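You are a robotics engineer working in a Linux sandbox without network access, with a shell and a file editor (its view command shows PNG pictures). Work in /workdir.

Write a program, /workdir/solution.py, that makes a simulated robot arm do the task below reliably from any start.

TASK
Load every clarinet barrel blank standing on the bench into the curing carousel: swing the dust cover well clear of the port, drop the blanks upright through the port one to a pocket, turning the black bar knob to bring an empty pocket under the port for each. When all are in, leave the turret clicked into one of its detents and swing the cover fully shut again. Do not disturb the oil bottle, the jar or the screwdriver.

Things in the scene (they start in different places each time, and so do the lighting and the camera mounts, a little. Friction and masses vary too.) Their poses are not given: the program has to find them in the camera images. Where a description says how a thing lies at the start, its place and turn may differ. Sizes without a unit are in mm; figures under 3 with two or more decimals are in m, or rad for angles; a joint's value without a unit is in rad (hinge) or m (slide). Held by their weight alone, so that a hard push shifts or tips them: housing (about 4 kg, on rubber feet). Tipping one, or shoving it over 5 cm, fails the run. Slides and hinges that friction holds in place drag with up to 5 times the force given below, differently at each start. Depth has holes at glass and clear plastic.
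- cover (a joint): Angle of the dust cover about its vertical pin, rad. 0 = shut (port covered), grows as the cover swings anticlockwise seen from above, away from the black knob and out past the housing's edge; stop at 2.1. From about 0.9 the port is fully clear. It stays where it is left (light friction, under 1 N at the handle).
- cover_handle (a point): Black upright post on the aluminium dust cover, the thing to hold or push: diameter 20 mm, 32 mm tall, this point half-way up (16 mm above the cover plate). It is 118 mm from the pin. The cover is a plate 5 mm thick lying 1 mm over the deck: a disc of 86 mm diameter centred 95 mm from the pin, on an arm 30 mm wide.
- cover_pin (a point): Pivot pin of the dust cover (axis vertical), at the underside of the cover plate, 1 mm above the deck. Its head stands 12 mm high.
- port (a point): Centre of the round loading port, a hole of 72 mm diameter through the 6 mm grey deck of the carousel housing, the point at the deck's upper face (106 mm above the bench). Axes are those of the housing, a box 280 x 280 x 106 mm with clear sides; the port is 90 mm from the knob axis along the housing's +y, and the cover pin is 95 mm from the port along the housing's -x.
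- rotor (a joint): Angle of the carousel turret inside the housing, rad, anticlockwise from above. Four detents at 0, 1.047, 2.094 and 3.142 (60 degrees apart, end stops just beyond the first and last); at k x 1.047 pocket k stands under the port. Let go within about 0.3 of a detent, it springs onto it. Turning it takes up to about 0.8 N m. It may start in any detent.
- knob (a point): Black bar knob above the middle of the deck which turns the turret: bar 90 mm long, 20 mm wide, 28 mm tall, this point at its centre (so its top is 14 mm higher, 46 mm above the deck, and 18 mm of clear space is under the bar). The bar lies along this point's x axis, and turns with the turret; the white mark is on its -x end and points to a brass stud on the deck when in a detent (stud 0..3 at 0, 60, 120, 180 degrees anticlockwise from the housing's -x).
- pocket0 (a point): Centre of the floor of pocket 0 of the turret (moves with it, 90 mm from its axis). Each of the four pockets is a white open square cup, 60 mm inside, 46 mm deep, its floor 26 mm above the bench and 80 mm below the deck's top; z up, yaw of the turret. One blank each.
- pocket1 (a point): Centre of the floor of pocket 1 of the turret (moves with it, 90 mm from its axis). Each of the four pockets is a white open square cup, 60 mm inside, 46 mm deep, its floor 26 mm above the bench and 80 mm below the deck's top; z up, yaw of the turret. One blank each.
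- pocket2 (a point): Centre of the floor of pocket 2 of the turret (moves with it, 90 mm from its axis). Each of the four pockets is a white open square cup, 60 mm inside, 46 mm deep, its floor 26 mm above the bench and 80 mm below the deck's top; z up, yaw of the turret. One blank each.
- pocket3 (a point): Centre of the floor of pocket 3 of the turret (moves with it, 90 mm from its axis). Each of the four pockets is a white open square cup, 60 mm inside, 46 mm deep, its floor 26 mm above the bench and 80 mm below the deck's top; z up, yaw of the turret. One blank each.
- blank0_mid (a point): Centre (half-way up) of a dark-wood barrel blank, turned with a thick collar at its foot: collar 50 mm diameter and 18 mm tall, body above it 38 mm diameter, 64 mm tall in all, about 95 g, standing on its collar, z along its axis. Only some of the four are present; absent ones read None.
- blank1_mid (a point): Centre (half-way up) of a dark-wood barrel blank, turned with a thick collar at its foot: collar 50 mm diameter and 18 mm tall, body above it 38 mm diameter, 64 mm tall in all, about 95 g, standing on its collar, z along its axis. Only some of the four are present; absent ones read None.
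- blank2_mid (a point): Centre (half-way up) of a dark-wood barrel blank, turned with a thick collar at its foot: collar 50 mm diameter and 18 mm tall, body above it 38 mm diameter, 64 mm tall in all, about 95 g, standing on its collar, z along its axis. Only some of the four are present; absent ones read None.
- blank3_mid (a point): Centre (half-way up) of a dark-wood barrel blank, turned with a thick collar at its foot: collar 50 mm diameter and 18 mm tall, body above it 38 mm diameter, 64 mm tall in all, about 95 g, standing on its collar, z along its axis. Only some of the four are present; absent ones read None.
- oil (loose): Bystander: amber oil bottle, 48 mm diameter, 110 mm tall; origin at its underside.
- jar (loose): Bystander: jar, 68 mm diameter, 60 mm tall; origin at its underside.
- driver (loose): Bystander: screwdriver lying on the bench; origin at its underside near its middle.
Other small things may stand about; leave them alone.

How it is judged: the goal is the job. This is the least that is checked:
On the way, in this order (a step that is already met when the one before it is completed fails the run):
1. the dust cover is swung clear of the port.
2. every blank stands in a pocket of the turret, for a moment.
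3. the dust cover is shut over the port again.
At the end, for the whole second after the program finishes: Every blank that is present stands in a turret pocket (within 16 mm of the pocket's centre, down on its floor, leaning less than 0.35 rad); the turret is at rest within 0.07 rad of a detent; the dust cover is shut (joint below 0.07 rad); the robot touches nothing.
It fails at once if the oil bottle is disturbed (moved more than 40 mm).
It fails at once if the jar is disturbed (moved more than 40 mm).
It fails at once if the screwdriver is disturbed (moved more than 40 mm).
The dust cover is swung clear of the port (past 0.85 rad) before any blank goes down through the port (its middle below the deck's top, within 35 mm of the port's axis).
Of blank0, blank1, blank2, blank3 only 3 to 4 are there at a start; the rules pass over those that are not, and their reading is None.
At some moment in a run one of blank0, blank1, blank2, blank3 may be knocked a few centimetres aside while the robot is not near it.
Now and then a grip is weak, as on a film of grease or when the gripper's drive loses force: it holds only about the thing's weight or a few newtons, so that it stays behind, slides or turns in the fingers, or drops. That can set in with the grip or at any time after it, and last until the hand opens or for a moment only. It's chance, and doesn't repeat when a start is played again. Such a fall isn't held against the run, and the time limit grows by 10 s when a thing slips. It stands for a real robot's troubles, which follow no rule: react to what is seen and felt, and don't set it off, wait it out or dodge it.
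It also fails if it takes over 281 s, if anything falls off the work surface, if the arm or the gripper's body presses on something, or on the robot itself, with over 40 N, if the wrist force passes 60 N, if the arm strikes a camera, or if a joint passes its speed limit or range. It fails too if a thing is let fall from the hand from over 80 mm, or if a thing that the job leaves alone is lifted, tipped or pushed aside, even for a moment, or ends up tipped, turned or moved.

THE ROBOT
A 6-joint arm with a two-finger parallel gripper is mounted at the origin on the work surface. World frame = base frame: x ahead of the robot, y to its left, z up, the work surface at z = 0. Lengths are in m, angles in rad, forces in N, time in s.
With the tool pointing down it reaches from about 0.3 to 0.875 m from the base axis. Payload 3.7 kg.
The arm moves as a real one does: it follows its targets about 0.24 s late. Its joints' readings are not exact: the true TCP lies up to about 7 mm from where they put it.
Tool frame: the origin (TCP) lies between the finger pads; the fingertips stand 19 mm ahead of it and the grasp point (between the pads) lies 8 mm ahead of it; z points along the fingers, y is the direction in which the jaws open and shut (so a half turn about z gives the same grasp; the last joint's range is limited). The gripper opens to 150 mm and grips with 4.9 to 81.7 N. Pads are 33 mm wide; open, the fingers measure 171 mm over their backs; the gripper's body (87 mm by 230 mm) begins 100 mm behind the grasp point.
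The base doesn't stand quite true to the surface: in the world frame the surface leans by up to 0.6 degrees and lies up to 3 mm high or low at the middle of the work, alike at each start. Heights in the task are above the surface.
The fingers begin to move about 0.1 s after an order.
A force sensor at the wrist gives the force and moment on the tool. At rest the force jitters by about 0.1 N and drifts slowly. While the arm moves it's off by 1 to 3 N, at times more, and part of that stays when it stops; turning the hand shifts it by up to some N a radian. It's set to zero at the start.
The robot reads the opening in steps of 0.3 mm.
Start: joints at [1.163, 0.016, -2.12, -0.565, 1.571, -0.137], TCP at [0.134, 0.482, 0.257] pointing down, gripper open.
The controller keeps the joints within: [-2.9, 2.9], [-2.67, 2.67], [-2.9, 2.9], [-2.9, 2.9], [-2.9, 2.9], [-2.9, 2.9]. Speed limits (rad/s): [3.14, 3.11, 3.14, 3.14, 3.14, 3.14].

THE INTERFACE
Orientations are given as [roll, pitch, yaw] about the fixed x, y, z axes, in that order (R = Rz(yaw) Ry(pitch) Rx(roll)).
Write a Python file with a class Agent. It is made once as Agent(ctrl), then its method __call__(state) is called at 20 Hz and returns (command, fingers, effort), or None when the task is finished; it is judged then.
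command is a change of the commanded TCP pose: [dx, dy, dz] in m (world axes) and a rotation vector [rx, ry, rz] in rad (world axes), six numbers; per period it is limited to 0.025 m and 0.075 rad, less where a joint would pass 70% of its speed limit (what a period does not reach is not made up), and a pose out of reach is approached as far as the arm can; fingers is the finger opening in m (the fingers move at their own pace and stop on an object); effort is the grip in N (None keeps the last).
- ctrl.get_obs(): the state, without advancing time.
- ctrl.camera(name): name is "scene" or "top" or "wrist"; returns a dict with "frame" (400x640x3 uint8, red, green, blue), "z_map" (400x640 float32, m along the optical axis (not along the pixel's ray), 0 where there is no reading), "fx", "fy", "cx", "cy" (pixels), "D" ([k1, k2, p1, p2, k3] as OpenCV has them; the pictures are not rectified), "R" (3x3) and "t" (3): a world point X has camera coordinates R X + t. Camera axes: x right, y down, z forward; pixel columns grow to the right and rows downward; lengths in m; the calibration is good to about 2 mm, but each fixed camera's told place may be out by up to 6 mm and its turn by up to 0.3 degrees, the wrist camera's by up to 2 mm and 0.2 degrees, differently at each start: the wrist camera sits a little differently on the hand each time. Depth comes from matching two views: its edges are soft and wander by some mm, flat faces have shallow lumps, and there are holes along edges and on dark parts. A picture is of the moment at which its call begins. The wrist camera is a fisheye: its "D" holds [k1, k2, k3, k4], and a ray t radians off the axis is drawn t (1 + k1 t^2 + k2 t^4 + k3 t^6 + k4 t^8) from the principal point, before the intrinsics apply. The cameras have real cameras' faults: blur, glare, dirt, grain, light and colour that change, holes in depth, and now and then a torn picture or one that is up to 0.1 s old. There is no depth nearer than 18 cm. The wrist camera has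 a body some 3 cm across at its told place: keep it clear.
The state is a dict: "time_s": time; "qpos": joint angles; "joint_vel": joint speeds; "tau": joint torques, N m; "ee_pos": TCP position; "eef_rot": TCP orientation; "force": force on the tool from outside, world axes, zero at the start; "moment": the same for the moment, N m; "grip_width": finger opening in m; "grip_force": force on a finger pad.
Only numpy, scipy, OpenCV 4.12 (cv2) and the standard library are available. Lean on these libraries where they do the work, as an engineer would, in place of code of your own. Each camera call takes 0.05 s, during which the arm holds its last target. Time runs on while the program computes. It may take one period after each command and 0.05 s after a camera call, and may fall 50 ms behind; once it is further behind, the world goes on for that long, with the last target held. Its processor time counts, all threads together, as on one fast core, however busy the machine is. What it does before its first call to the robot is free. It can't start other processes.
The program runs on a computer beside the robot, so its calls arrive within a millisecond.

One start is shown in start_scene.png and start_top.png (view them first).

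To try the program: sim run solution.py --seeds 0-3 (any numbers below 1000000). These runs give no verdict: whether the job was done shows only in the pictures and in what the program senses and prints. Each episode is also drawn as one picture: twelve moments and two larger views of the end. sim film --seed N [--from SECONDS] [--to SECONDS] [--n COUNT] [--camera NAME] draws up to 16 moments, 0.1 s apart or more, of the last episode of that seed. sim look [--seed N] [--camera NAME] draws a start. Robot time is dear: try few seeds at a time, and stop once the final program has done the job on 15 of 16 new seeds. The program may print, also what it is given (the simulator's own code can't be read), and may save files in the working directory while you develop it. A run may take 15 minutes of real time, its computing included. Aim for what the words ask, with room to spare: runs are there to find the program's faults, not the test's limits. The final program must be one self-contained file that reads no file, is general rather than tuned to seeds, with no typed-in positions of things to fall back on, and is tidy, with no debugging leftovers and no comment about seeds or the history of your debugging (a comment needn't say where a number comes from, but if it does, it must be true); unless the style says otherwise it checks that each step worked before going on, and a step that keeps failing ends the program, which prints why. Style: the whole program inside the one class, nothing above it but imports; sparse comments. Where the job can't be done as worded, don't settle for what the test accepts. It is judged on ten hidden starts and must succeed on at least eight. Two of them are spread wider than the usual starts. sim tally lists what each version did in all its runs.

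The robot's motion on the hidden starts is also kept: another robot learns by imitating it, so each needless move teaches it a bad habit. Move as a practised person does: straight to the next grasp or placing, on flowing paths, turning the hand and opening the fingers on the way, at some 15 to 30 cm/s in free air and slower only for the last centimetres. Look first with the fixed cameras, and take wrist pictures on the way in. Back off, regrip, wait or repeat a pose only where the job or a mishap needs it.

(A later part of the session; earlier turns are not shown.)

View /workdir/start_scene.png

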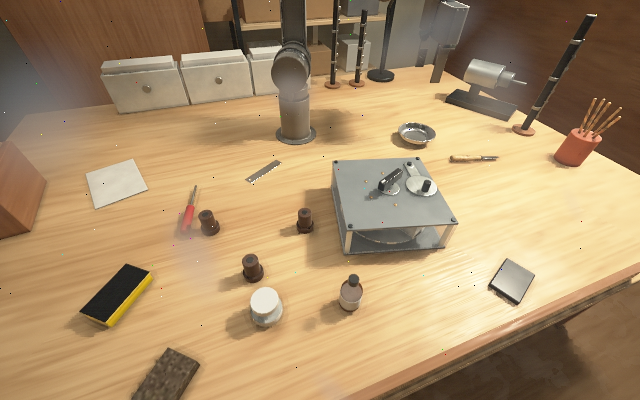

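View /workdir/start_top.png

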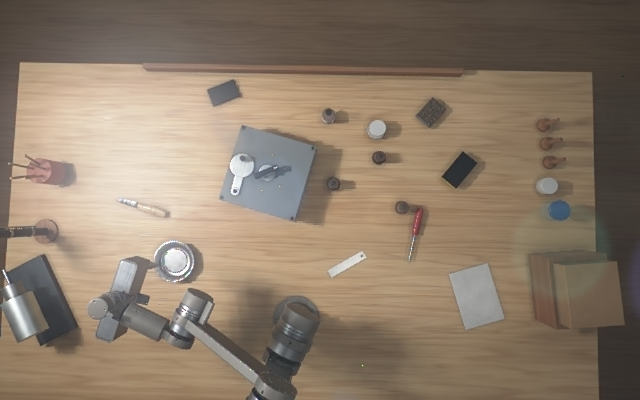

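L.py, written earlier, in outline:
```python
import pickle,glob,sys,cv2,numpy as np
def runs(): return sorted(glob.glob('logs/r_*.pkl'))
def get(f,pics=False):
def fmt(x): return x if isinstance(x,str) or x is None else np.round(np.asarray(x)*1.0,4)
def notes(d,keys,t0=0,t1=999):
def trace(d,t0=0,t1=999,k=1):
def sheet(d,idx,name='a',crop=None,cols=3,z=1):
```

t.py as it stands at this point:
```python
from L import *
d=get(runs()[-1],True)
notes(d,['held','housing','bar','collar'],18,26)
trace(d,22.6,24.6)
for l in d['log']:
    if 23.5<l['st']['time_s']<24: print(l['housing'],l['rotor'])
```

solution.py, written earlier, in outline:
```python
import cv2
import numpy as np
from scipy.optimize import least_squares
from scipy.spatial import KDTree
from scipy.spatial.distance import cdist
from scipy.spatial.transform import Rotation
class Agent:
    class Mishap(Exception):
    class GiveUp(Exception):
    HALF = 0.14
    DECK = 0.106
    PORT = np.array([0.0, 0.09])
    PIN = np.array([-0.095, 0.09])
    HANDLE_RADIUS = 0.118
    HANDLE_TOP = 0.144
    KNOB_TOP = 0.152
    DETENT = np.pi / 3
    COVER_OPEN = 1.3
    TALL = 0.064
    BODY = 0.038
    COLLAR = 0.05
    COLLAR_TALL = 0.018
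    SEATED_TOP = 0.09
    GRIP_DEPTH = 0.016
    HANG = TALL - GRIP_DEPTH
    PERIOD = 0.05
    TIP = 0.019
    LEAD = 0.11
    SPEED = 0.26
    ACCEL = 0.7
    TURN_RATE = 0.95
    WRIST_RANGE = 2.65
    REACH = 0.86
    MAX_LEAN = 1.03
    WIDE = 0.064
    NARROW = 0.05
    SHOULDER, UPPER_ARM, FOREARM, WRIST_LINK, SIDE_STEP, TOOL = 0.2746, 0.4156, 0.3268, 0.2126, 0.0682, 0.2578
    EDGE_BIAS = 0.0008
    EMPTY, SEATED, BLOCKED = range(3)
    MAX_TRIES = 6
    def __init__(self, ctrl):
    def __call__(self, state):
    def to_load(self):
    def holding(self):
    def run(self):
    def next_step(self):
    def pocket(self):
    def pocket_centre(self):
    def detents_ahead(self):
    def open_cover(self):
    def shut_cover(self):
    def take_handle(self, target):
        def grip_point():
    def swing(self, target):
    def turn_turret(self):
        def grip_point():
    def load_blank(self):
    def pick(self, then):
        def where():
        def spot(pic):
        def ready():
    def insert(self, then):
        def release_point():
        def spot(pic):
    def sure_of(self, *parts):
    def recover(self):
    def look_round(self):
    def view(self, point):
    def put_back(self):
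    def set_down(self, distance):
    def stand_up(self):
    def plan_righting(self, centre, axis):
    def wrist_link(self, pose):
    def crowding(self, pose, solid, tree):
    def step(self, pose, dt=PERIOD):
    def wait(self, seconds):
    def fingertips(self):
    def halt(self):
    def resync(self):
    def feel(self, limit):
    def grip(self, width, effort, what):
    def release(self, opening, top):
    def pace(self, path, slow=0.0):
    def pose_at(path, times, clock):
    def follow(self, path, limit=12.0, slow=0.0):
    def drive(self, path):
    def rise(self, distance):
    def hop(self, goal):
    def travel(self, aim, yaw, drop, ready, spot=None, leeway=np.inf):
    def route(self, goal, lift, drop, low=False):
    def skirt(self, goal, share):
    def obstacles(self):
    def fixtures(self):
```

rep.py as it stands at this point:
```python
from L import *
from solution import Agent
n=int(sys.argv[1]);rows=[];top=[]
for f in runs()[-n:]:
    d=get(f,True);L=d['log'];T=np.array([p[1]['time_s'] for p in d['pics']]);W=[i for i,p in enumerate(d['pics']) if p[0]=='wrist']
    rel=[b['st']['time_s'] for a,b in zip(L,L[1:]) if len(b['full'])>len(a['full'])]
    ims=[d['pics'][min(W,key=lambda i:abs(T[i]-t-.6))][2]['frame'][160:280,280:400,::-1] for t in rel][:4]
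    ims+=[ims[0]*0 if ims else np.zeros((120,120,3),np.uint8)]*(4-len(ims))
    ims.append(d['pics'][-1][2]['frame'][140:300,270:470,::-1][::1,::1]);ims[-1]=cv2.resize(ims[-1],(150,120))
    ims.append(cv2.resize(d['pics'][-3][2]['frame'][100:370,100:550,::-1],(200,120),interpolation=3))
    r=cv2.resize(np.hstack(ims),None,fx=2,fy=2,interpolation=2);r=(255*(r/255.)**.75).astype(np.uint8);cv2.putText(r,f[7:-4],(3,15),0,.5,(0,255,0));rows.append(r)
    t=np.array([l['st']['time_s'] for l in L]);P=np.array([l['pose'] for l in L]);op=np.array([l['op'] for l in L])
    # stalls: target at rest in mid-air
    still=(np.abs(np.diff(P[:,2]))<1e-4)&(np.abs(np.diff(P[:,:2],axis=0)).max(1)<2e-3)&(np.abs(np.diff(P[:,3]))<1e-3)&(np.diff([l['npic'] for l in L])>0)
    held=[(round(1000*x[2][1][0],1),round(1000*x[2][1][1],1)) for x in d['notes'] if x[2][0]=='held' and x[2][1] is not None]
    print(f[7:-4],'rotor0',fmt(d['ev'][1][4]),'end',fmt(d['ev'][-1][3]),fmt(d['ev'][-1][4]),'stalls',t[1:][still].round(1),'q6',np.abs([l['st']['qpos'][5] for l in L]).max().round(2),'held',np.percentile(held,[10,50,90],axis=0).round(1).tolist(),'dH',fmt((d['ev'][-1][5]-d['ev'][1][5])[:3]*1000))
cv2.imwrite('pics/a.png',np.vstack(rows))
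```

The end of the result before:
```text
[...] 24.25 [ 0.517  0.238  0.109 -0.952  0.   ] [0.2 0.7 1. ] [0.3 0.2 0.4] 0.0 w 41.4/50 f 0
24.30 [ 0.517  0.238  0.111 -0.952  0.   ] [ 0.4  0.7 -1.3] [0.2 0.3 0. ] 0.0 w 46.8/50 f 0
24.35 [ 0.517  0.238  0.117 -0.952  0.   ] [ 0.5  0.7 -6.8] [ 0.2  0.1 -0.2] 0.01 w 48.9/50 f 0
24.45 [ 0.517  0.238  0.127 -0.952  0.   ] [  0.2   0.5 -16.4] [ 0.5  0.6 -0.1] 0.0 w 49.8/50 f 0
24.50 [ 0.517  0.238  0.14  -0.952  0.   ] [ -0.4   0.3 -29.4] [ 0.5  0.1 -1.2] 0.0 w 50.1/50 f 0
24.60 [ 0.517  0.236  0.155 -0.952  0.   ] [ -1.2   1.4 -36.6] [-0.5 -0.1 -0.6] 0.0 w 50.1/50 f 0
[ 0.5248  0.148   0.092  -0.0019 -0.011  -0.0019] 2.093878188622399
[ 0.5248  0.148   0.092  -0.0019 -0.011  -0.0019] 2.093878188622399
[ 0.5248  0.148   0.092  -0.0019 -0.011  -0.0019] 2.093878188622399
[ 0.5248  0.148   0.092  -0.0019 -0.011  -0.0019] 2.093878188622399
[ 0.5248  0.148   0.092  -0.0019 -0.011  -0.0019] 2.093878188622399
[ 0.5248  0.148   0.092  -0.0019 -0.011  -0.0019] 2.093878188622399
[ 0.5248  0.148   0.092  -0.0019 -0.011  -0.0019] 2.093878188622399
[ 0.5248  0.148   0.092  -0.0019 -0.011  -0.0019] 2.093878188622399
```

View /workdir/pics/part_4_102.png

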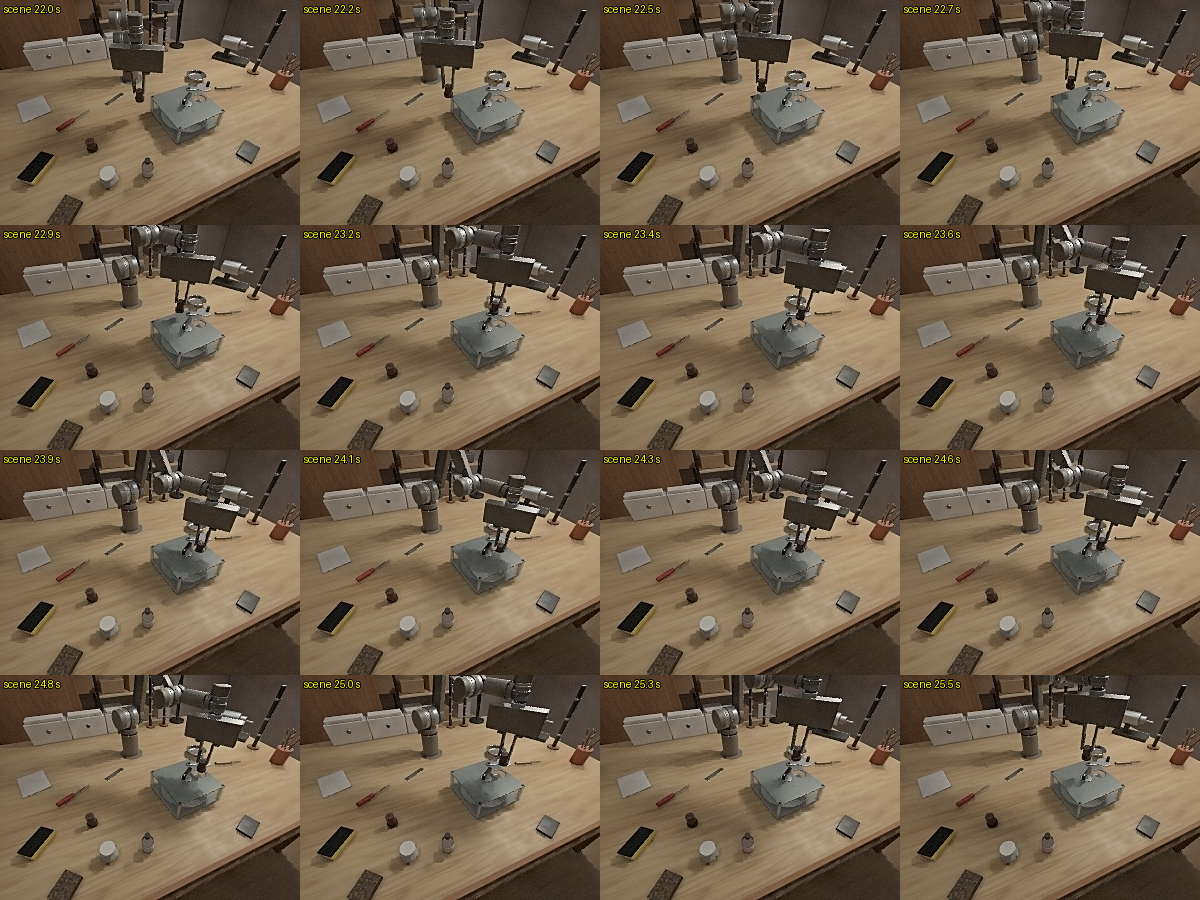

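```bash
cd /workdir && ls logs/*.pkl && cat replay.py && cat > land.py <<'E'
from L import *
from solution import Agent
class C:
    def get_obs(s): return s.st
    def camera(s,n): return dict(s.p)
def run(f):
    d=get(f,True);L=d['log'];c=C();a=Agent(c);ims=[]
    for k in range(1,len(L)):
        if len(L[k]['full'])>len(L[k-1]['full']) and L[k-1]['hold']:
            l=L[k];t=l['st']['time_s'];a.housing=l['housing'].copy();a.rotor=l['rotor']
            # tracking error as the collar passes the rim
            j=k
            while L[j]['st']['ee_pos'][2]-.019<l['pose'][2]+.012: j-=1
            trk=(L[j]['st']['ee_pos'][:2]-l['pose'][:2])*1000
            res=[];hs=[]
            for i in range(l['npic'],min(l['npic']+8,len(d['pics']))):
                n,c.st,c.p=d['pics'][i]
                if n!='wrist': continue
                pic=a.look('wrist');h=a.find_housing(pic)
                if h is None: continue
                top=a.on_housing(a.pocket_centre(),.09,h);nn=a.ring(1.,40);c0=top.copy()
                for span in(.007,.003):
                    off=a.edges(pic,top+np.c_[nn*.0182,np.zeros(40)],nn,span)
                    off[nn@(pic['eye']-top)[:2]>.02]=np.nan
                    ch,good=a.fit(nn,off);top[:2]+=ch
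                hs.append(h[:2]-a.housing[:2])
                if good.sum()>=9: res.append((top-c0)[:2])
            r=np.median(res,0)*1000 if res else np.full(2,np.nan)
            h=np.median(hs[:3],0)*1000 if hs else np.full(2,np.nan)
            print('t %.1f'%t,'track',trk.round(1),'house after-before',h.round(1),'land world',r.round(1),'tool',a.turned(r,-l['pose'][3]).round(1),len(res),'yaw %.2f rot %.3f'%(l['pose'][3],a.wrap(a.rotor,a.DETENT)))
for f in runs()[-int(sys.argv[1]):]:
    print(f)
    try: run(f)
    except Exception as e: print('err',repr(e))
E
python land.py 12 2>&1 | grep -v Warn
```

```text
logs/ex1.pkl
logs/r_222527_491_173.pkl
logs/r_222814_491_173.pkl
logs/r_222828_618_194.pkl
logs/r_223146_556_90.pkl
logs/r_223522_472_135.pkl
logs/r_223784_578_73.pkl
logs/r_223786_580_73.pkl
logs/r_223835_597_102.pkl
logs/r_223842_514_168.pkl
logs/r_224314_521_166.pkl
logs/r_224663_548_50.pkl
logs/r_224825_518_191.pkl
logs/r_225222_548_50.pkl
logs/r_225706_529_190.pkl
logs/r_225722_525_137.pkl
from L import *
from solution import Agent
from off import C
for f in runs()[-int(sys.argv[1]):]:
    d=get(f,True);c=C(None);a=Agent(c);L=d['log'];out=[];ports=[];cv_=[];ro=[];nh=0;n=0
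    for i,(nm,st,p) in enumerate(d['pics'][:-3]):
        if nm!='wrist': continue
        l=[l for l in L if l['npic']>i]
        if not l: continue
        l=l[0];a.housing=l['housing'];a.rotor=l['rotor'];a.cover=l['cover'];a.gripped=a.BODY if l['hold'] else None
        c.d={'wrist':[p],'st':st};pic=a.look('wrist')
        if np.linalg.norm(pic['eye'][:2]-a.housing[:2])>.3: continue
        h=a.find_housing(pic);n+=1
        if h is None: continue
        nh+=1;x,y,z=a.find_cover(pic,h),a.find_rotor(pic,h),a.find_port(pic,h)
        if x is not None and a.cover: cv_.append((abs(x-a.cover),st['time_s']))
        if y is not None and a.rotor is not None: ro.append((abs(y-a.rotor),st['time_s']))
        if z is not None and a.pocket() is not None and z!=(a.pocket() in l['full']): ports.append((round(st['time_s'],1),z))
    print(f[7:-4],n,nh,'cover',len(cv_),[(round(e,2),round(t,1)) for e,t in np.array(cv_).tolist() if e>.04],'rotor',len(ro),[(round(e,2),round(t,1)) for e,t in np.array(ro).tolist() if e>.04],'port',ports[:8])
logs/r_223146_556_90.pkl
t 33.1 track [-0.4  0.3] house after-before [-0.3 -1.4] land world [ 2.3 -5.6] tool [3.1 5.2] 1 yaw -2.21 rot -0.002
t 48.4 track [-0.2  0.9] house after-before [ 0.7 -1.2] land world [nan nan] tool [nan nan] 0 yaw -1.16 rot -0.008
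t 59.1 track [0.4 0.6] house after-before [nan nan] land world [nan nan] tool [nan nan] 0 yaw 1.14 rot -0.007
logs/r_223522_472_135.pkl
t 36.8 track [1.4 0.4] house after-before [ 0.4 -2.6] land world [4.8 0.2] tool [ 4.8 -0.1] 3 yaw 0.07 rot -0.002
t 67.2 track [0.2 0.6] house after-before [ 0.8 -1. ] land world [-4.  -0.8] tool [-2.6  3.1] 3 yaw 1.06 rot -0.002
t 78.1 track [-0.2  0.2] house after-before [-0.1 -1.2] land world [nan nan] tool [nan nan] 0 yaw -1.01 rot -0.001
t 89.3 track [0.3 0.3] house after-before [nan nan] land world [nan nan] tool [nan nan] 0 yaw 1.30 rot -0.010
logs/r_223784_578_73.pkl
t 14.1 track [-0.   1.2] house after-before [-0.2 -0.8] land world [-1.7  3.1] tool [3.5 0.1] 3 yaw 2.03 rot 0.000
t 24.4 track [0.1 0.9] house after-before [-0.2 -0.9] land world [-3.4  1.1] tool [-0.9  3.4] 3 yaw 0.99 rot 0.006
t 35.1 track [-0.1  1.9] house after-before [nan nan] land world [nan nan] tool [nan nan] 0 yaw 1.22 rot -0.005
logs/r_223786_580_73.pkl
t 14.9 track [-0.1  1.4] house after-before [ 0.1 -1.3] land world [7.4 1.7] tool [-6.6  3.7] 3 yaw -2.40 rot -0.001
t 24.2 track [0.2 0.9] house after-before [ 0.7 -1.2] land world [ 3.4 -0.4] tool [1.  3.3] 3 yaw -1.37 rot 0.003
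t 34.6 track [0.4 0.7] house after-before [nan nan] land world [nan nan] tool [nan nan] 0 yaw 0.95 rot -0.012
logs/r_223835_597_102.pkl
t 14.6 track [-0.  1.] house after-before [0.4 0.4] land world [ 3.4 -3.9] tool [ 2.9 -4.3] 4 yaw 0.13 rot -0.007
t 25.1 track [0.8 0.8] house after-before [-0.5 -0.5] land world [-3.8  3.5] tool [5. 1.] 1 yaw 2.20 rot 0.001
t 35.1 track [0.5 0.5] house after-before [ 0.2 -1.3] land world [-2.2  0.6] tool [-0.3  2.3] 2 yaw 1.18 rot 0.010
t 46.3 track [0.8 0.9] house after-before [nan nan] land world [nan nan] tool [nan nan] 0 yaw 1.41 rot -0.002
logs/r_223842_514_168.pkl
t 14.9 track [0.3 0.5] house after-before [-0.3 -0.8] land world [-0.  -1.9] tool [-1.5  1.1] 2 yaw 2.21 rot -0.002
t 25.6 track [0.2 0.4] house after-before [-0.4 -0.3] land world [-2.9  0.5] tool [-0.7  2.9] 2 yaw 1.16 rot -0.005
t 49.1 track [ 0.3 -0.2] house after-before [nan nan] land world [nan nan] tool [nan nan] 0 yaw 1.39 rot -0.002
logs/r_224314_521_166.pkl
t 23.2 track [-0.   0.5] house after-before [ 0.2 -1.1] land world [3.2 6.8] tool [-7.5 -0.2] 3 yaw -2.04 rot 0.095
t 36.9 track [0. 0.] house after-before [ 0.8 -0.8] land world [-8.1 -1.2] tool [-2.5 -7.8] 3 yaw -1.11 rot -0.004
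logs/r_224663_548_50.pkl
logs/r_224825_518_191.pkl
t 38.3 track [-0.6  1. ] house after-before [-0.  -0.7] land world [ 6.1 -2.5] tool [ 4.6 -4.7] 5 yaw 0.41 rot 0.017
t 71.6 track [0.2 0.2] house after-before [ 0.1 -0.7] land world [nan nan] tool [nan nan] 0 yaw -1.65 rot -0.000
t 82.3 track [-0.3  0.6] house after-before [ 0.2 -0.7] land world [1.6 5.2] tool [-1.5  5.2] 3 yaw -0.59 rot 0.003
t 93.0 track [ 0.3 -0.1] house after-before [nan nan] land world [nan nan] tool [nan nan] 0 yaw 1.74 rot 0.000
logs/r_225222_548_50.pkl
t 53.2 track [-0.3  0.6] house after-before [-0.9 -0.9] land world [ 2.6 -3.8] tool [ 3.8 -2.7] 4 yaw -0.34 rot -0.008
t 83.8 track [-0.1  0. ] house after-before [ 0.  -1.3] land world [ 6.  -1.9] tool [-3.2 -5.4] 3 yaw 1.81 rot 0.002
t 94.7 track [0.3 1.1] house after-before [-0.2 -1.1] land world [-3.8 -0.2] tool [-2.8  2.5] 3 yaw 0.77 rot 0.005
t 105.6 track [0.4 0.1] house after-before [nan nan] land world [nan nan] tool [nan nan] 0 yaw 1.01 rot 0.005
logs/r_225706_529_190.pkl
t 13.7 track [0.3 0.5] house after-before [ 0.6 -2.2] land world [-1.6 -5. ] tool [-5.   1.4] 2 yaw 1.54 rot 0.007
t 25.1 track [0.  0.5] house after-before [1.2 0.5] land world [ 5.6 -1.1] tool [5.4 1.9] 1 yaw -0.54 rot 0.000
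t 35.6 track [-0.2  1.6] house after-before [nan nan] land world [nan nan] tool [nan nan] 0 yaw 1.77 rot -0.003
logs/r_225722_525_137.pkl
t 14.6 track [ 0.7 -0.5] house after-before [ 0.4 -0.9] land world [3.1 6.3] tool [-7.   0.3] 1 yaw -1.98 rot -0.002
t 24.1 track [-0.3  1.7] house after-before [ 0.  -1.2] land world [3.2 5.6] tool [-2.7  5.9] 1 yaw -0.95 rot -0.001
t 35.0 track [0.7 0.7] house after-before [nan nan] land world [nan nan] tool [nan nan] 0 yaw 1.37 rot 0.001
```

```bash
cd /workdir && cat > land2.py <<'E'
from L import *
from solution import Agent
class C:
    def get_obs(s): return s.st
    def camera(s,n): return dict(s.p)
ims=[]
def tile(a,pic,h,height,rad,txt):
    g=np.dstack(np.mgrid[-.045:.045:230j,-.045:.045:230j])+a.pocket_centre()
    P=a.on_housing(g,height,h);px=a.project(pic,P).astype(np.float32)
    im=cv2.remap(pic['frame'][:,:,::-1].copy(),px,None,cv2.INTER_CUBIC);im=(255*(im/255.)**.6).astype(np.uint8)
    for q in a.ring(rad,24): cv2.circle(im,tuple(((q[::-1]+.045)/.09*229).round().astype(int).tolist()),1,(0,255,0),-1)
    cv2.putText(im,txt,(3,12),0,.4,(0,255,255));return im
def run(f):
    d=get(f,True);L=d['log'];c=C();a=Agent(c)
    for k in range(1,len(L)):
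        if len(L[k]['full'])>len(L[k-1]['full']) and L[k-1]['hold']:
            l=L[k];a.housing=l['housing'].copy();a.rotor=l['rotor'];best=None
            for i in range(l['npic'],min(l['npic']+9,len(d['pics']))):
                n,c.st,c.p=d['pics'][i]
                if n!='wrist': continue
                pic=a.look('wrist');h=a.find_housing(pic)
                if h is None: continue
                if np.isfinite(a.sample(pic,a.on_housing(a.PORT+a.ring(.025),.09,h),'grey')).all():
                    s=np.linalg.norm(pic['eye'][:2]-a.on_housing(a.PORT,.09,h)[:2])
                    if best is None or s<best[0]: best=s,pic,h
            if best: ims.append(tile(a,best[1],best[2],.09,.019,'%s t%.0f yaw %.1f'%(f[-11:-4],l['st']['time_s'],l['pose'][3])))
for f in runs()[-10:]: run(f)
while len(ims)%6: ims.append(ims[0]*0)
cv2.imwrite('pics/a.png',np.vstack([np.hstack(ims[i:i+6]) for i in range(0,len(ims),6)]))
E
python land2.py 2>&1 | grep -v Warn
```

View /workdir/pics/a.png

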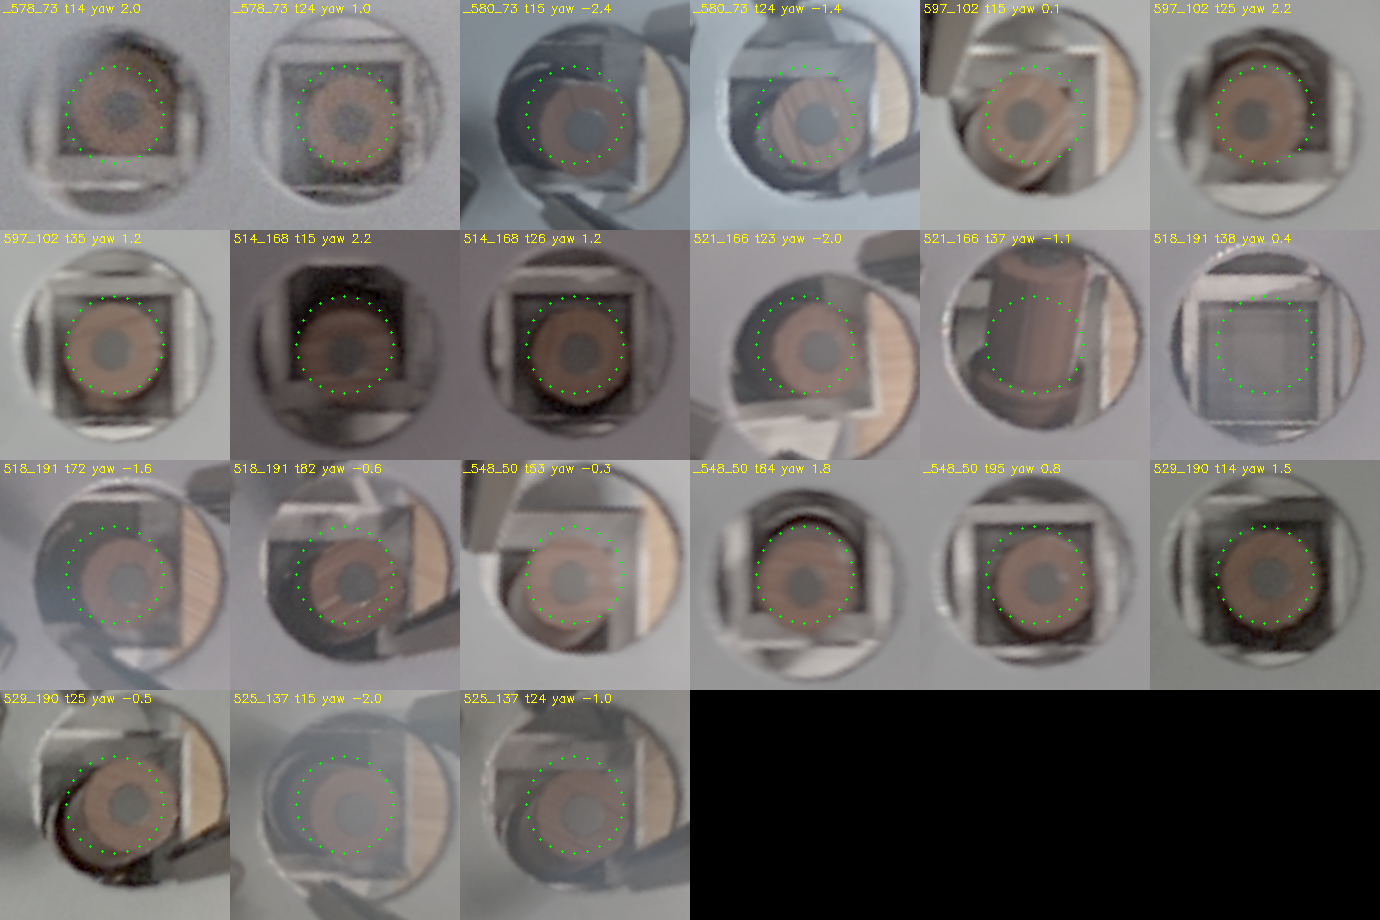

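```bash
cd /workdir && cat > t.py <<'E'
from L import *
for f in runs()[-10:]:
    d=get(f,True);L=d['log'];t=np.array([l['st']['time_s'] for l in L]);P=np.array([l['st']['ee_pos'] for l in L]);V=np.gradient(P,t,axis=0);Ac=np.gradient(V,t,axis=0)
    A=[];b=[]
    for i,tt,a in d['notes']:
        if a[0]=='housing' and a[2].reshape(2,2).sum(0).min()>=7:
            st=d['pics'][i][1];y=st['eef_rot'][2];c,s=np.cos(y),np.sin(y)
            v=[np.interp(st['time_s'],t,V[:,k]) for k in range(3)];ac=[np.interp(st['time_s'],t,Ac[:,k]) for k in range(3)];p=st['ee_pos']-np.r_[a[1][:2],.2]
            A+= [[1,0,c,-s,v[0],ac[0],v[2],0,p[0],p[1],0,0],[0,1,s,c,v[1],ac[1],0,v[2],0,0,p[0],p[1]]];b+=list(a[1][:2])
    A=np.array(A);b=np.array(b);w=np.ones(len(b))
    for _ in range(8):
        x=np.linalg.lstsq(A*w[:,None],b*w,rcond=None)[0];r=A@x-b;w=1/(1+(r/.001)**2)
    print(f[-11:],len(b)//2,'mount',(x[2:4]*1000).round(1),'tau ms %.1f acc %.2f'%(x[4]*1000,x[5]*1000),'vz',(x[6:8]*1000).round(1),'pos',(x[8:]*1000).round(1),'mad %.2f'%(np.median(abs(r))*1000),'n>3mm',(abs(r)>.003).sum())
E
python t.py
```

```text
_578_73.pkl 84 mount [ 1. -1.] tau ms 1.6 acc 0.00 vz [4.6 1.8] pos [3.5 3.8 5.4 1.7] mad 0.42 n>3mm 0
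_580_73.pkl 94 mount [0.6 0. ] tau ms 1.7 acc -0.31 vz [ 1.  -3.1] pos [ 0.5  5.6  0.2 -3.5] mad 0.29 n>3mm 0
597_102.pkl 109 mount [ 0.8 -0.3] tau ms 2.7 acc -0.01 vz [0.4 0.5] pos [ 10.1   5.9 -15.    2.4] mad 0.18 n>3mm 4
514_168.pkl 100 mount [ 2.3 -0.6] tau ms 3.7 acc 0.03 vz [-1.8  3.8] pos [ 5.2  3.3 -5.2  1.7] mad 0.22 n>3mm 5
521_166.pkl 234 mount [-0.2 -0. ] tau ms 4.3 acc -0.14 vz [ 1.2 -2.3] pos [ 3.2  3.  -6.9  0.4] mad 0.12 n>3mm 0
_548_50.pkl 91 mount [-0.4  0.8] tau ms 4.3 acc -0.36 vz [3.3 3.3] pos [ 4.1 -0.6 -7.9 -2.7] mad 0.16 n>3mm 0
518_191.pkl 110 mount [ 0.8 -0.9] tau ms 2.3 acc -0.18 vz [ 1.5 -1.7] pos [ 4.4  5.2 -8.6  2.7] mad 0.25 n>3mm 0
_548_50.pkl 119 mount [-0.6  1.4] tau ms 2.8 acc -0.46 vz [ 4.5 -0.4] pos [-3.   3.8 -6.2 -2.5] mad 0.47 n>3mm 2
529_190.pkl 86 mount [ 0.3 -0.8] tau ms 6.7 acc 0.57 vz [1.3 3.8] pos [-15.5  10.5   1.8  -0.1] mad 0.61 n>3mm 12
525_137.pkl 81 mount [ 1.4 -0.2] tau ms 2.4 acc -0.22 vz [ 0.8 -1.7] pos [ 3.9  4.  -7.5  4. ] mad 0.14 n>3mm 0
```

```bash
cd /workdir && cat > t.py <<'E'
from L import *
for f in [runs()[-2],runs()[-8],runs()[-7]]:
    d=get(f);print(f,[(e[1],round(e[0],1)) for e in d['ev']])
    N=[(i,tt,a) for i,tt,a in d['notes'] if a[0]=='housing' and a[2].reshape(2,2).sum(0).min()>=7]
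    m=np.median([a[1] for _,_,a in N],0)
    for i,tt,a in N:
        e=(a[1]-m)*1000
        if f==runs()[-2] or abs(e[:2]).max()>2.5: print(i,round(tt,2),e.round(1),a[2])
E
python t.py
```

```text
logs/r_225706_529_190.pkl [('open_cover', 0.0), ('turn_turret', 4.8), ('load_blank', 7.9), ('turn_turret', 13.9), ('load_blank', 17.4), ('turn_turret', 25.2), ('load_blank', 28.7), ('shut_cover', 35.9), (None, 41.6)]
10 1.35 [ 0.9 -1.2 -1.3 -1.2 -2.4 -3.8] [24  0  0 14]
12 1.65 [ 0.3 -1.3 -1.4 -1.  -2.4 -2.8] [25  0  0  8]
13 1.8 [ 0.1 -1.5 -2.2 -0.9 -2.5 -2.6] [24  0  0 19]
14 1.95 [-0.1 -1.8 -0.6 -0.7 -2.7 -2.3] [25  0  0 17]
15 2.1 [-0.2 -2.  -0.2 -0.5 -2.8 -2. ] [26  0  0 19]
16 2.25 [-0.4 -2.1  1.  -0.4 -2.9 -2. ] [26  0  0 15]
25 6.1 [ 0.   0.1 -1.6 -0.3  0.5 -2.4] [24 19  1  0]
26 6.25 [-0.3  0.   0.8 -0.1  0.4 -2. ] [25 21  1  0]
27 6.4 [-0.8  0.5  1.4  0.   0.4 -1.9] [25 22  0  0]
29 8.0 [ 0.7  0.8  0.3  0.2 -0.4 -2.4] [25 23  0  0]
30 8.15 [ 0.6  0.8  0.3  0.3 -0.7 -2.6] [25 23  0  0]
31 8.3 [ 0.6  1.  -0.5  0.1 -0.3 -2.3] [25 23  0  0]
32 8.45 [ 0.7  0.9 -0.2 -0.  -0.3 -2.3] [26 23  0  0]
33 8.6 [ 0.6  0.4  0.8 -0.1  0.  -2. ] [25 21  0  0]
34 8.75 [-0.5 -0.6 -4.9 -0.   0.5 -1.2] [12 20  3  3]
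35 8.9 [-0.6 -2.4  2.1  0.2  0.8  0.8] [ 7  3 21 17]
36 9.05 [-1.  -2.4  3.   0.4  1.3  1.6] [11  2 22 22]
37 9.2 [-1.3 -2.3  3.9  0.7  2.   2.3] [ 6  1 25 25]
38 9.35 [-1.8 -2.3  3.5  0.8  2.1  2.5] [ 8  0 21 25]
39 9.5 [-1.2 -1.7  4.8  1.   2.4  2.5] [12  0  0 26]
49 11.65 [1.1 0.2 5.6 0.8 2.5 2. ] [18  0  0 25]
50 11.8 [ 1.6 -0.   3.7  0.6  2.3  2. ] [20  0  0 24]
51 11.95 [ 1.2 -0.7  6.   0.4  2.4  1.6] [17  2  3 22]
52 12.1 [-0.3  3.4 -3.5  0.2  2.1  0.9] [25 19  1  0]
53 12.25 [ 0.1  2.9 -2.6 -0.   1.8  0.1] [25 19  1  1]
54 12.4 [ 0.4  2.5 -1.8 -0.2  1.5 -0.7] [24 20  1  0]
55 12.55 [ 0.7  2.2  0.8 -0.3  0.8 -1.6] [25 21  1  0]
65 14.7 [ 1.3  0.3 -0.5 -0.3 -0.4 -2.6] [25 16  0  1]
66 14.85 [ 1.   0.2 -0.1 -0.1 -0.2 -2.5] [25 22  0  1]
67 15.0 [ 0.6  0.7  1.1 -0.  -0.6 -2.4] [25 23  0  0]
69 17.45 [-0.7  0.7  0.8  0.1  2.7 -0.8] [ 0 21 25  0]
70 17.6 [-0.7  0.7  0.4  0.1  2.7 -0.7] [ 0 22 25  1]
71 17.75 [-0.5  0.9  0.1  0.   2.5 -0.6] [ 0 21 25  1]
72 17.9 [-0.4  0.9  0.7 -0.1  2.6 -0.6] [ 0 21 25  1]
73 18.05 [-0.3  0.6 -0.2 -0.1  2.3 -0.5] [ 0 21 25  1]
74 18.2 [-0.3  0.3 -1.4 -0.1  2.  -0.2] [ 0 20 25  1]
75 18.35 [ 0.7  0.6 -9.1  0.   2.2 -0.2] [ 9 22 13  1]
76 18.5 [ 1.1  0.4 -9.5  0.1  1.9 -0.1] [14 20  7  1]
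77 18.65 [  0.9   0.2 -11.6   0.1   1.9   0. ] [16 17  6  4]
78 18.8 [ 1.5 -0.1 -8.1  0.2  1.1  0.9] [25  5  1  5]
79 18.95 [-0.3 -2.5 -1.7  0.4  0.8  1.9] [ 1  1 23 21]
80 19.1 [-0.7 -2.7 -3.9  0.5  0.6  2.4] [ 1  0 24 21]
81 19.25 [-0.9 -2.7 -4.5  0.6  0.5  2.8] [ 1  0 24 20]
82 19.4 [-1.2 -2.8 -5.8  0.8  0.5  2.9] [ 0  2 24 20]
83 19.55 [-2.3 -1.2 -6.4  0.9  0.2  2.8] [ 0 11 23  0]
84 19.7 [-2.8 -1.2 -5.3  1.   0.2  2.9] [ 0 13 23  0]
85 19.85 [-3.2 -1.  -3.7  1.1  0.1  2.8] [ 0 11 22  0]
86 20.0 [-3.5 -1.4 -0.2  1.3  0.1  3. ] [ 0  7 22  0]
88 20.3 [-2.3  4.1 -0.4  1.6 -0.   3. ] [24  8  0  0]
105 23.45 [ 0.1 -1.1  4.   0.  -2.2  2.1] [16  1  0 21]
107 23.75 [-3.1 -3.2 12.6 -0.3 -2.9  1.4] [ 0  0  7 19]
108 23.9 [-2.  -2.4  2.9 -0.5 -3.2  0.9] [ 0  0 13 19]
109 24.05 [ 0.5 -1.4 -7.3 -0.6 -3.3  0.8] [25  1  1 10]
110 24.2 [-1.9 -1.   2.2 -0.6 -3.5  0.5] [ 7  1 19 24]
111 24.35 [ 0.  -0.  -2.3 -0.7 -2.7  0.4] [25  0  0 25]
112 24.5 [ 0.6  0.2 -0.1 -0.5 -2.4 -0. ] [24  0  1 23]
113 25.3 [ 1.2 -0.5 -1.6 -0.2 -2.6 -0.1] [21  0  0 19]
114 25.45 [ 1.2 -0.5 -1.5 -0.2 -2.4 -0.2] [21  0  0 19]
115 25.6 [ 1.5 -0.7 -2.1 -0.3 -2.6 -0.1] [22  0  0 20]
116 25.75 [ 1.6 -0.5  0.3 -0.5 -2.7  0.1] [24  0  0 23]
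117 25.9 [ 1.5 -0.9  0.1 -0.6 -2.9  0.9] [25  0  0 25]
118 26.05 [ 1.1 -0.8 -0.9 -0.4 -3.1  1.8] [25  0  1 20]
119 26.2 [ 0.7 -0.5 -1.  -0.2 -2.9  2.5] [23  0  0 26]
120 26.35 [ 0.3 -0.1 -0.  -0.  -2.9  2.6] [21  0  0 26]
122 28.8 [ 1.4 -1.7  0.5  0.1 -3.2 -0.7] [26  0  0 19]
123 28.95 [ 1.2 -1.6  0.   0.1 -2.8 -0.5] [26  0  0 19]
124 29.1 [-0.1  1.1  1.3  0.1 -3.1 -0.6] [25 18  0  0]
125 29.25 [-0.2  1.3  1.3 -0.1 -2.8 -0.6] [25 17  0  0]
126 29.4 [-0.5  1.2 -1.5 -0.1 -3.2 -0.2] [25 17  0  0]
127 29.55 [-1.2  1.3 -0.7  0.1 -3.   0.8] [23 16  0  0]
128 29.7 [-1.1  1.1 -6.2  0.3 -3.   1.6] [24 10  0  1]
129 29.85 [ 0.3 -1.9 -3.1  0.4 -2.6  2. ] [24  1  0 23]
130 30.0 [-1.9  1.7  1.1  0.7 -1.8  2.8] [21 14  1  0]
131 30.15 [-3.9  0.6 -1.3  0.9 -1.2  3. ] [ 1 13 24  0]
132 30.3 [-4.2  1.3  5.7  1.2 -0.7  3.3] [ 3 11 21  0]
149 33.45 [-4.7  2.   4.4  1.   1.2  3. ] [ 0  9 26  0]
150 33.6 [-5.4  3.9  5.9  0.8  0.9  3. ] [ 0 10 26  0]
152 33.9 [-3.4  1.9  5.7  0.4  0.4  2.7] [ 0  5 24  2]
153 34.05 [-3.2  2.8  9.1  0.1  0.6  1.5] [ 1 13 21  2]
154 34.2 [-0.   2.9  2.2 -0.1  0.2  0.4] [25 15  1  1]
155 34.35 [ 0.4  2.6  1.5 -0.3  0.3 -0.9] [25 20  1  0]
156 34.5 [ 0.9  2.2  1.7 -0.4  0.3 -1.6] [25 20  1  0]
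157 34.65 [ 1.3  1.9  1.8 -0.5  0.1 -2.3] [25 21  1  0]
170 41.3 [ 1.7 -1.6  1.  -0.5 -2.7 -2. ] [26  0  0 17]
171 41.4 [ 1.6 -1.6  1.3 -0.5 -2.7 -2. ] [26  0  0 16]
172 41.5 [ 1.7 -1.6  1.7 -0.6 -2.6 -1.8] [26  0  0 19]
logs/r_223835_597_102.pkl [('open_cover', 0.0), ('turn_turret', 5.4), ('load_blank', 9.1), ('turn_turret', 14.8), ('load_blank', 18.1), ('turn_turret', 25.3), ('load_blank', 28.8), ('turn_turret', 35.4), ('load_blank', 39.0), ('shut_cover', 46.5), (None, 52.2)]
45 10.55 [-2.   2.8 -2.4  0.9  1.5  0.6] [21 10  0  0]
79 19.15 [-0.2 -2.7 -2.6  0.5  1.8  0.7] [18  0  0 24]
145 33.15 [-1.5  4.  -1.1  1.1  0.9 -0.5] [20 12 24  0]
152 34.2 [-0.1  3.3 -0.1 -0.  -1.4 -1.5] [24 16  9  0]
160 36.0 [-0.   3.3 -2.4 -0.2 -1.4 -1.8] [22 15  6  0]
logs/r_223842_514_168.pkl [('open_cover', 0.0), ('turn_turret', 5.0), ('load_blank', 8.4), ('turn_turret', 15.1), ('load_blank', 18.6), ('turn_turret', 25.8), ('load_blank', 29.2), ('load_blank', 43.9), ('shut_cover', 49.4), (None, 55.0)]
27 6.45 [-2.9  0.4  1.3 -0.4 -0.5 -1. ] [ 9 21 14  0]
28 6.6 [-3.4  0.5 -1.9 -0.3 -0.  -0.8] [10 16 22  3]
29 6.75 [-3.5 -0.   1.1 -0.2  0.4 -0.9] [10 21 24  8]
30 6.9 [-3.6  0.1 -0.8 -0.2  0.2 -0.8] [10 21 26  7]
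40 9.7 [-2.6 -1.   2.9  0.5  1.3  0.5] [24  5 16 19]
41 9.85 [-2.5 -1.2  1.6  0.6  1.5  0.4] [24  2 13 18]
86 20.0 [ 0.4 -2.9 -2.3  0.8  0.9  1.2] [ 5 11 25 18]
87 20.15 [ 0.4 -4.8 -0.7  1.   1.4  1.2] [ 4 11 25  0]
88 20.3 [ 0.3 -5.4 -2.2  1.2  1.7  1.6] [ 0 10 25  0]
89 20.45 [-0.  -5.2 -0.3  1.5  2.   1.7] [ 2  8 24  0]
120 26.45 [ 0.3  3.1 -1.4 -0.4 -1.1 -1.2] [24 18  7  0]
133 30.55 [ 0.1 -2.5 -0.5  0.7  0.6  1.4] [25 14 12  0]
135 30.85 [-0.1 -2.7  0.8  1.2  1.4  1.7] [21 13 22  0]
136 31.0 [-0.2 -3.2 -0.4  1.4  1.8  1.9] [20  9 24  0]
137 31.15 [-0.3 -4.1  0.4  1.6  2.2  1.9] [17 13 21  0]
```

```bash
cd /workdir && cat > sz.py <<'E'
from L import *
from solution import Agent
class C:
    def get_obs(s): return s.st
    def camera(s,n): return dict(s.p)
def fit(a,pic,h):
    h=h.copy();h[3:]=pic["plane"] @ [h[0], h[1], 1], *pic["plane"][:2]
    normals = np.repeat(a.ring(1.0, 4), 26, axis=0);along = np.tile(np.linspace(-0.128, 0.128, 26), 4);size=0
    for span in (0.008, 0.003):
        outline = (a.HALF +size) * normals + along[:, None] * a.turned(normals, np.pi / 2)
        outward = a.turned(normals, h[2])
        off = a.edges(pic, a.on_housing(outline, a.DECK, h), outward, span, darker_inside=False)
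        off[outward @ (pic["eye"][:2] - h[:2]) > a.HALF - 0.012] = np.nan
        ch, good = a.fit(np.c_[outward, -along / a.HALF,np.ones(104)], off)
        h[:3] += ch[:3] / [1, 1, a.HALF];size+=ch[3]
    return h,size,good.reshape(4,26).sum(1)
for f in runs()[-11:]:
    d=get(f,True);L=d['log'];c=C();a=Agent(c);R=[]
    for i,(n,c.st,c.p) in enumerate(d['pics'][:-3]):
        l=[l for l in L if l['npic']>i]
        if n!='wrist' or not l: continue
        pic=a.look('wrist');h=l[0]['housing']
        if np.linalg.norm(pic['eye'][:2]-h[:2])>.3: continue
        h,s,g=fit(a,pic,h)
        if np.sort(g)[1]>=8:
            dk=np.nanmedian(a.sample(pic,a.on_housing(a.ring(.125,60),a.DECK,h),'height'))-a.DECK
            R.append((s*1000,pic['eye'][2],dk*1000,np.sort(g)[1]))
    R=np.array(R)
    print(f[-11:],len(R),'size',np.percentile(R[:,0],[10,50,90]).round(2) if len(R) else '', 'deck dz',np.nanpercentile(R[:,2],[10,50,90]).round(2) if len(R) else '', 'eye',np.percentile(R[:,1],[10,90]).round(2) if len(R) else '')
E
python sz.py 2>&1 | grep -v Warn
```

```text
  dk=np.nanmedian(a.sample(pic,a.on_housing(a.ring(.125,60),a.DECK,h),'height'))-a.DECK
472_135.pkl 91 size [0.35 0.53 0.91] deck dz [0.03 0.15 0.26] eye [0.34 0.42]
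_578_73.pkl 71 size [-0.29  0.01  0.41] deck dz [-0.06  0.07  0.17] eye [0.34 0.41]
_580_73.pkl 72 size [-0.23  0.03  0.25] deck dz [-0.05  0.06  0.18] eye [0.34 0.42]
597_102.pkl 85 size [-1.04 -0.85 -0.54] deck dz [-0.28 -0.19 -0.05] eye [0.34 0.43]
514_168.pkl 75 size [-0.81 -0.59 -0.34] deck dz [-0.14 -0.06  0.06] eye [0.35 0.42]
521_166.pkl 238 size [-0.3  -0.19 -0.03] deck dz [-0.1   0.02  0.12] eye [0.37 0.42]
_548_50.pkl 22 size [-0.26 -0.11  0.13] deck dz [-0.09 -0.01  0.17] eye [0.35 0.4 ]
518_191.pkl 93 size [-1.07 -0.59 -0.26] deck dz [-0.2  -0.09 -0.  ] eye [0.34 0.42]
_548_50.pkl 77 size [-0.27 -0.07  0.14] deck dz [-0.07  0.02  0.12] eye [0.34 0.4 ]
529_190.pkl 70 size [0.38 0.66 0.92] deck dz [0.04 0.16 0.26] eye [0.34 0.42]
525_137.pkl 68 size [-0.62 -0.49 -0.22] deck dz [-0.2  -0.1   0.02] eye [0.34 0.41]
```

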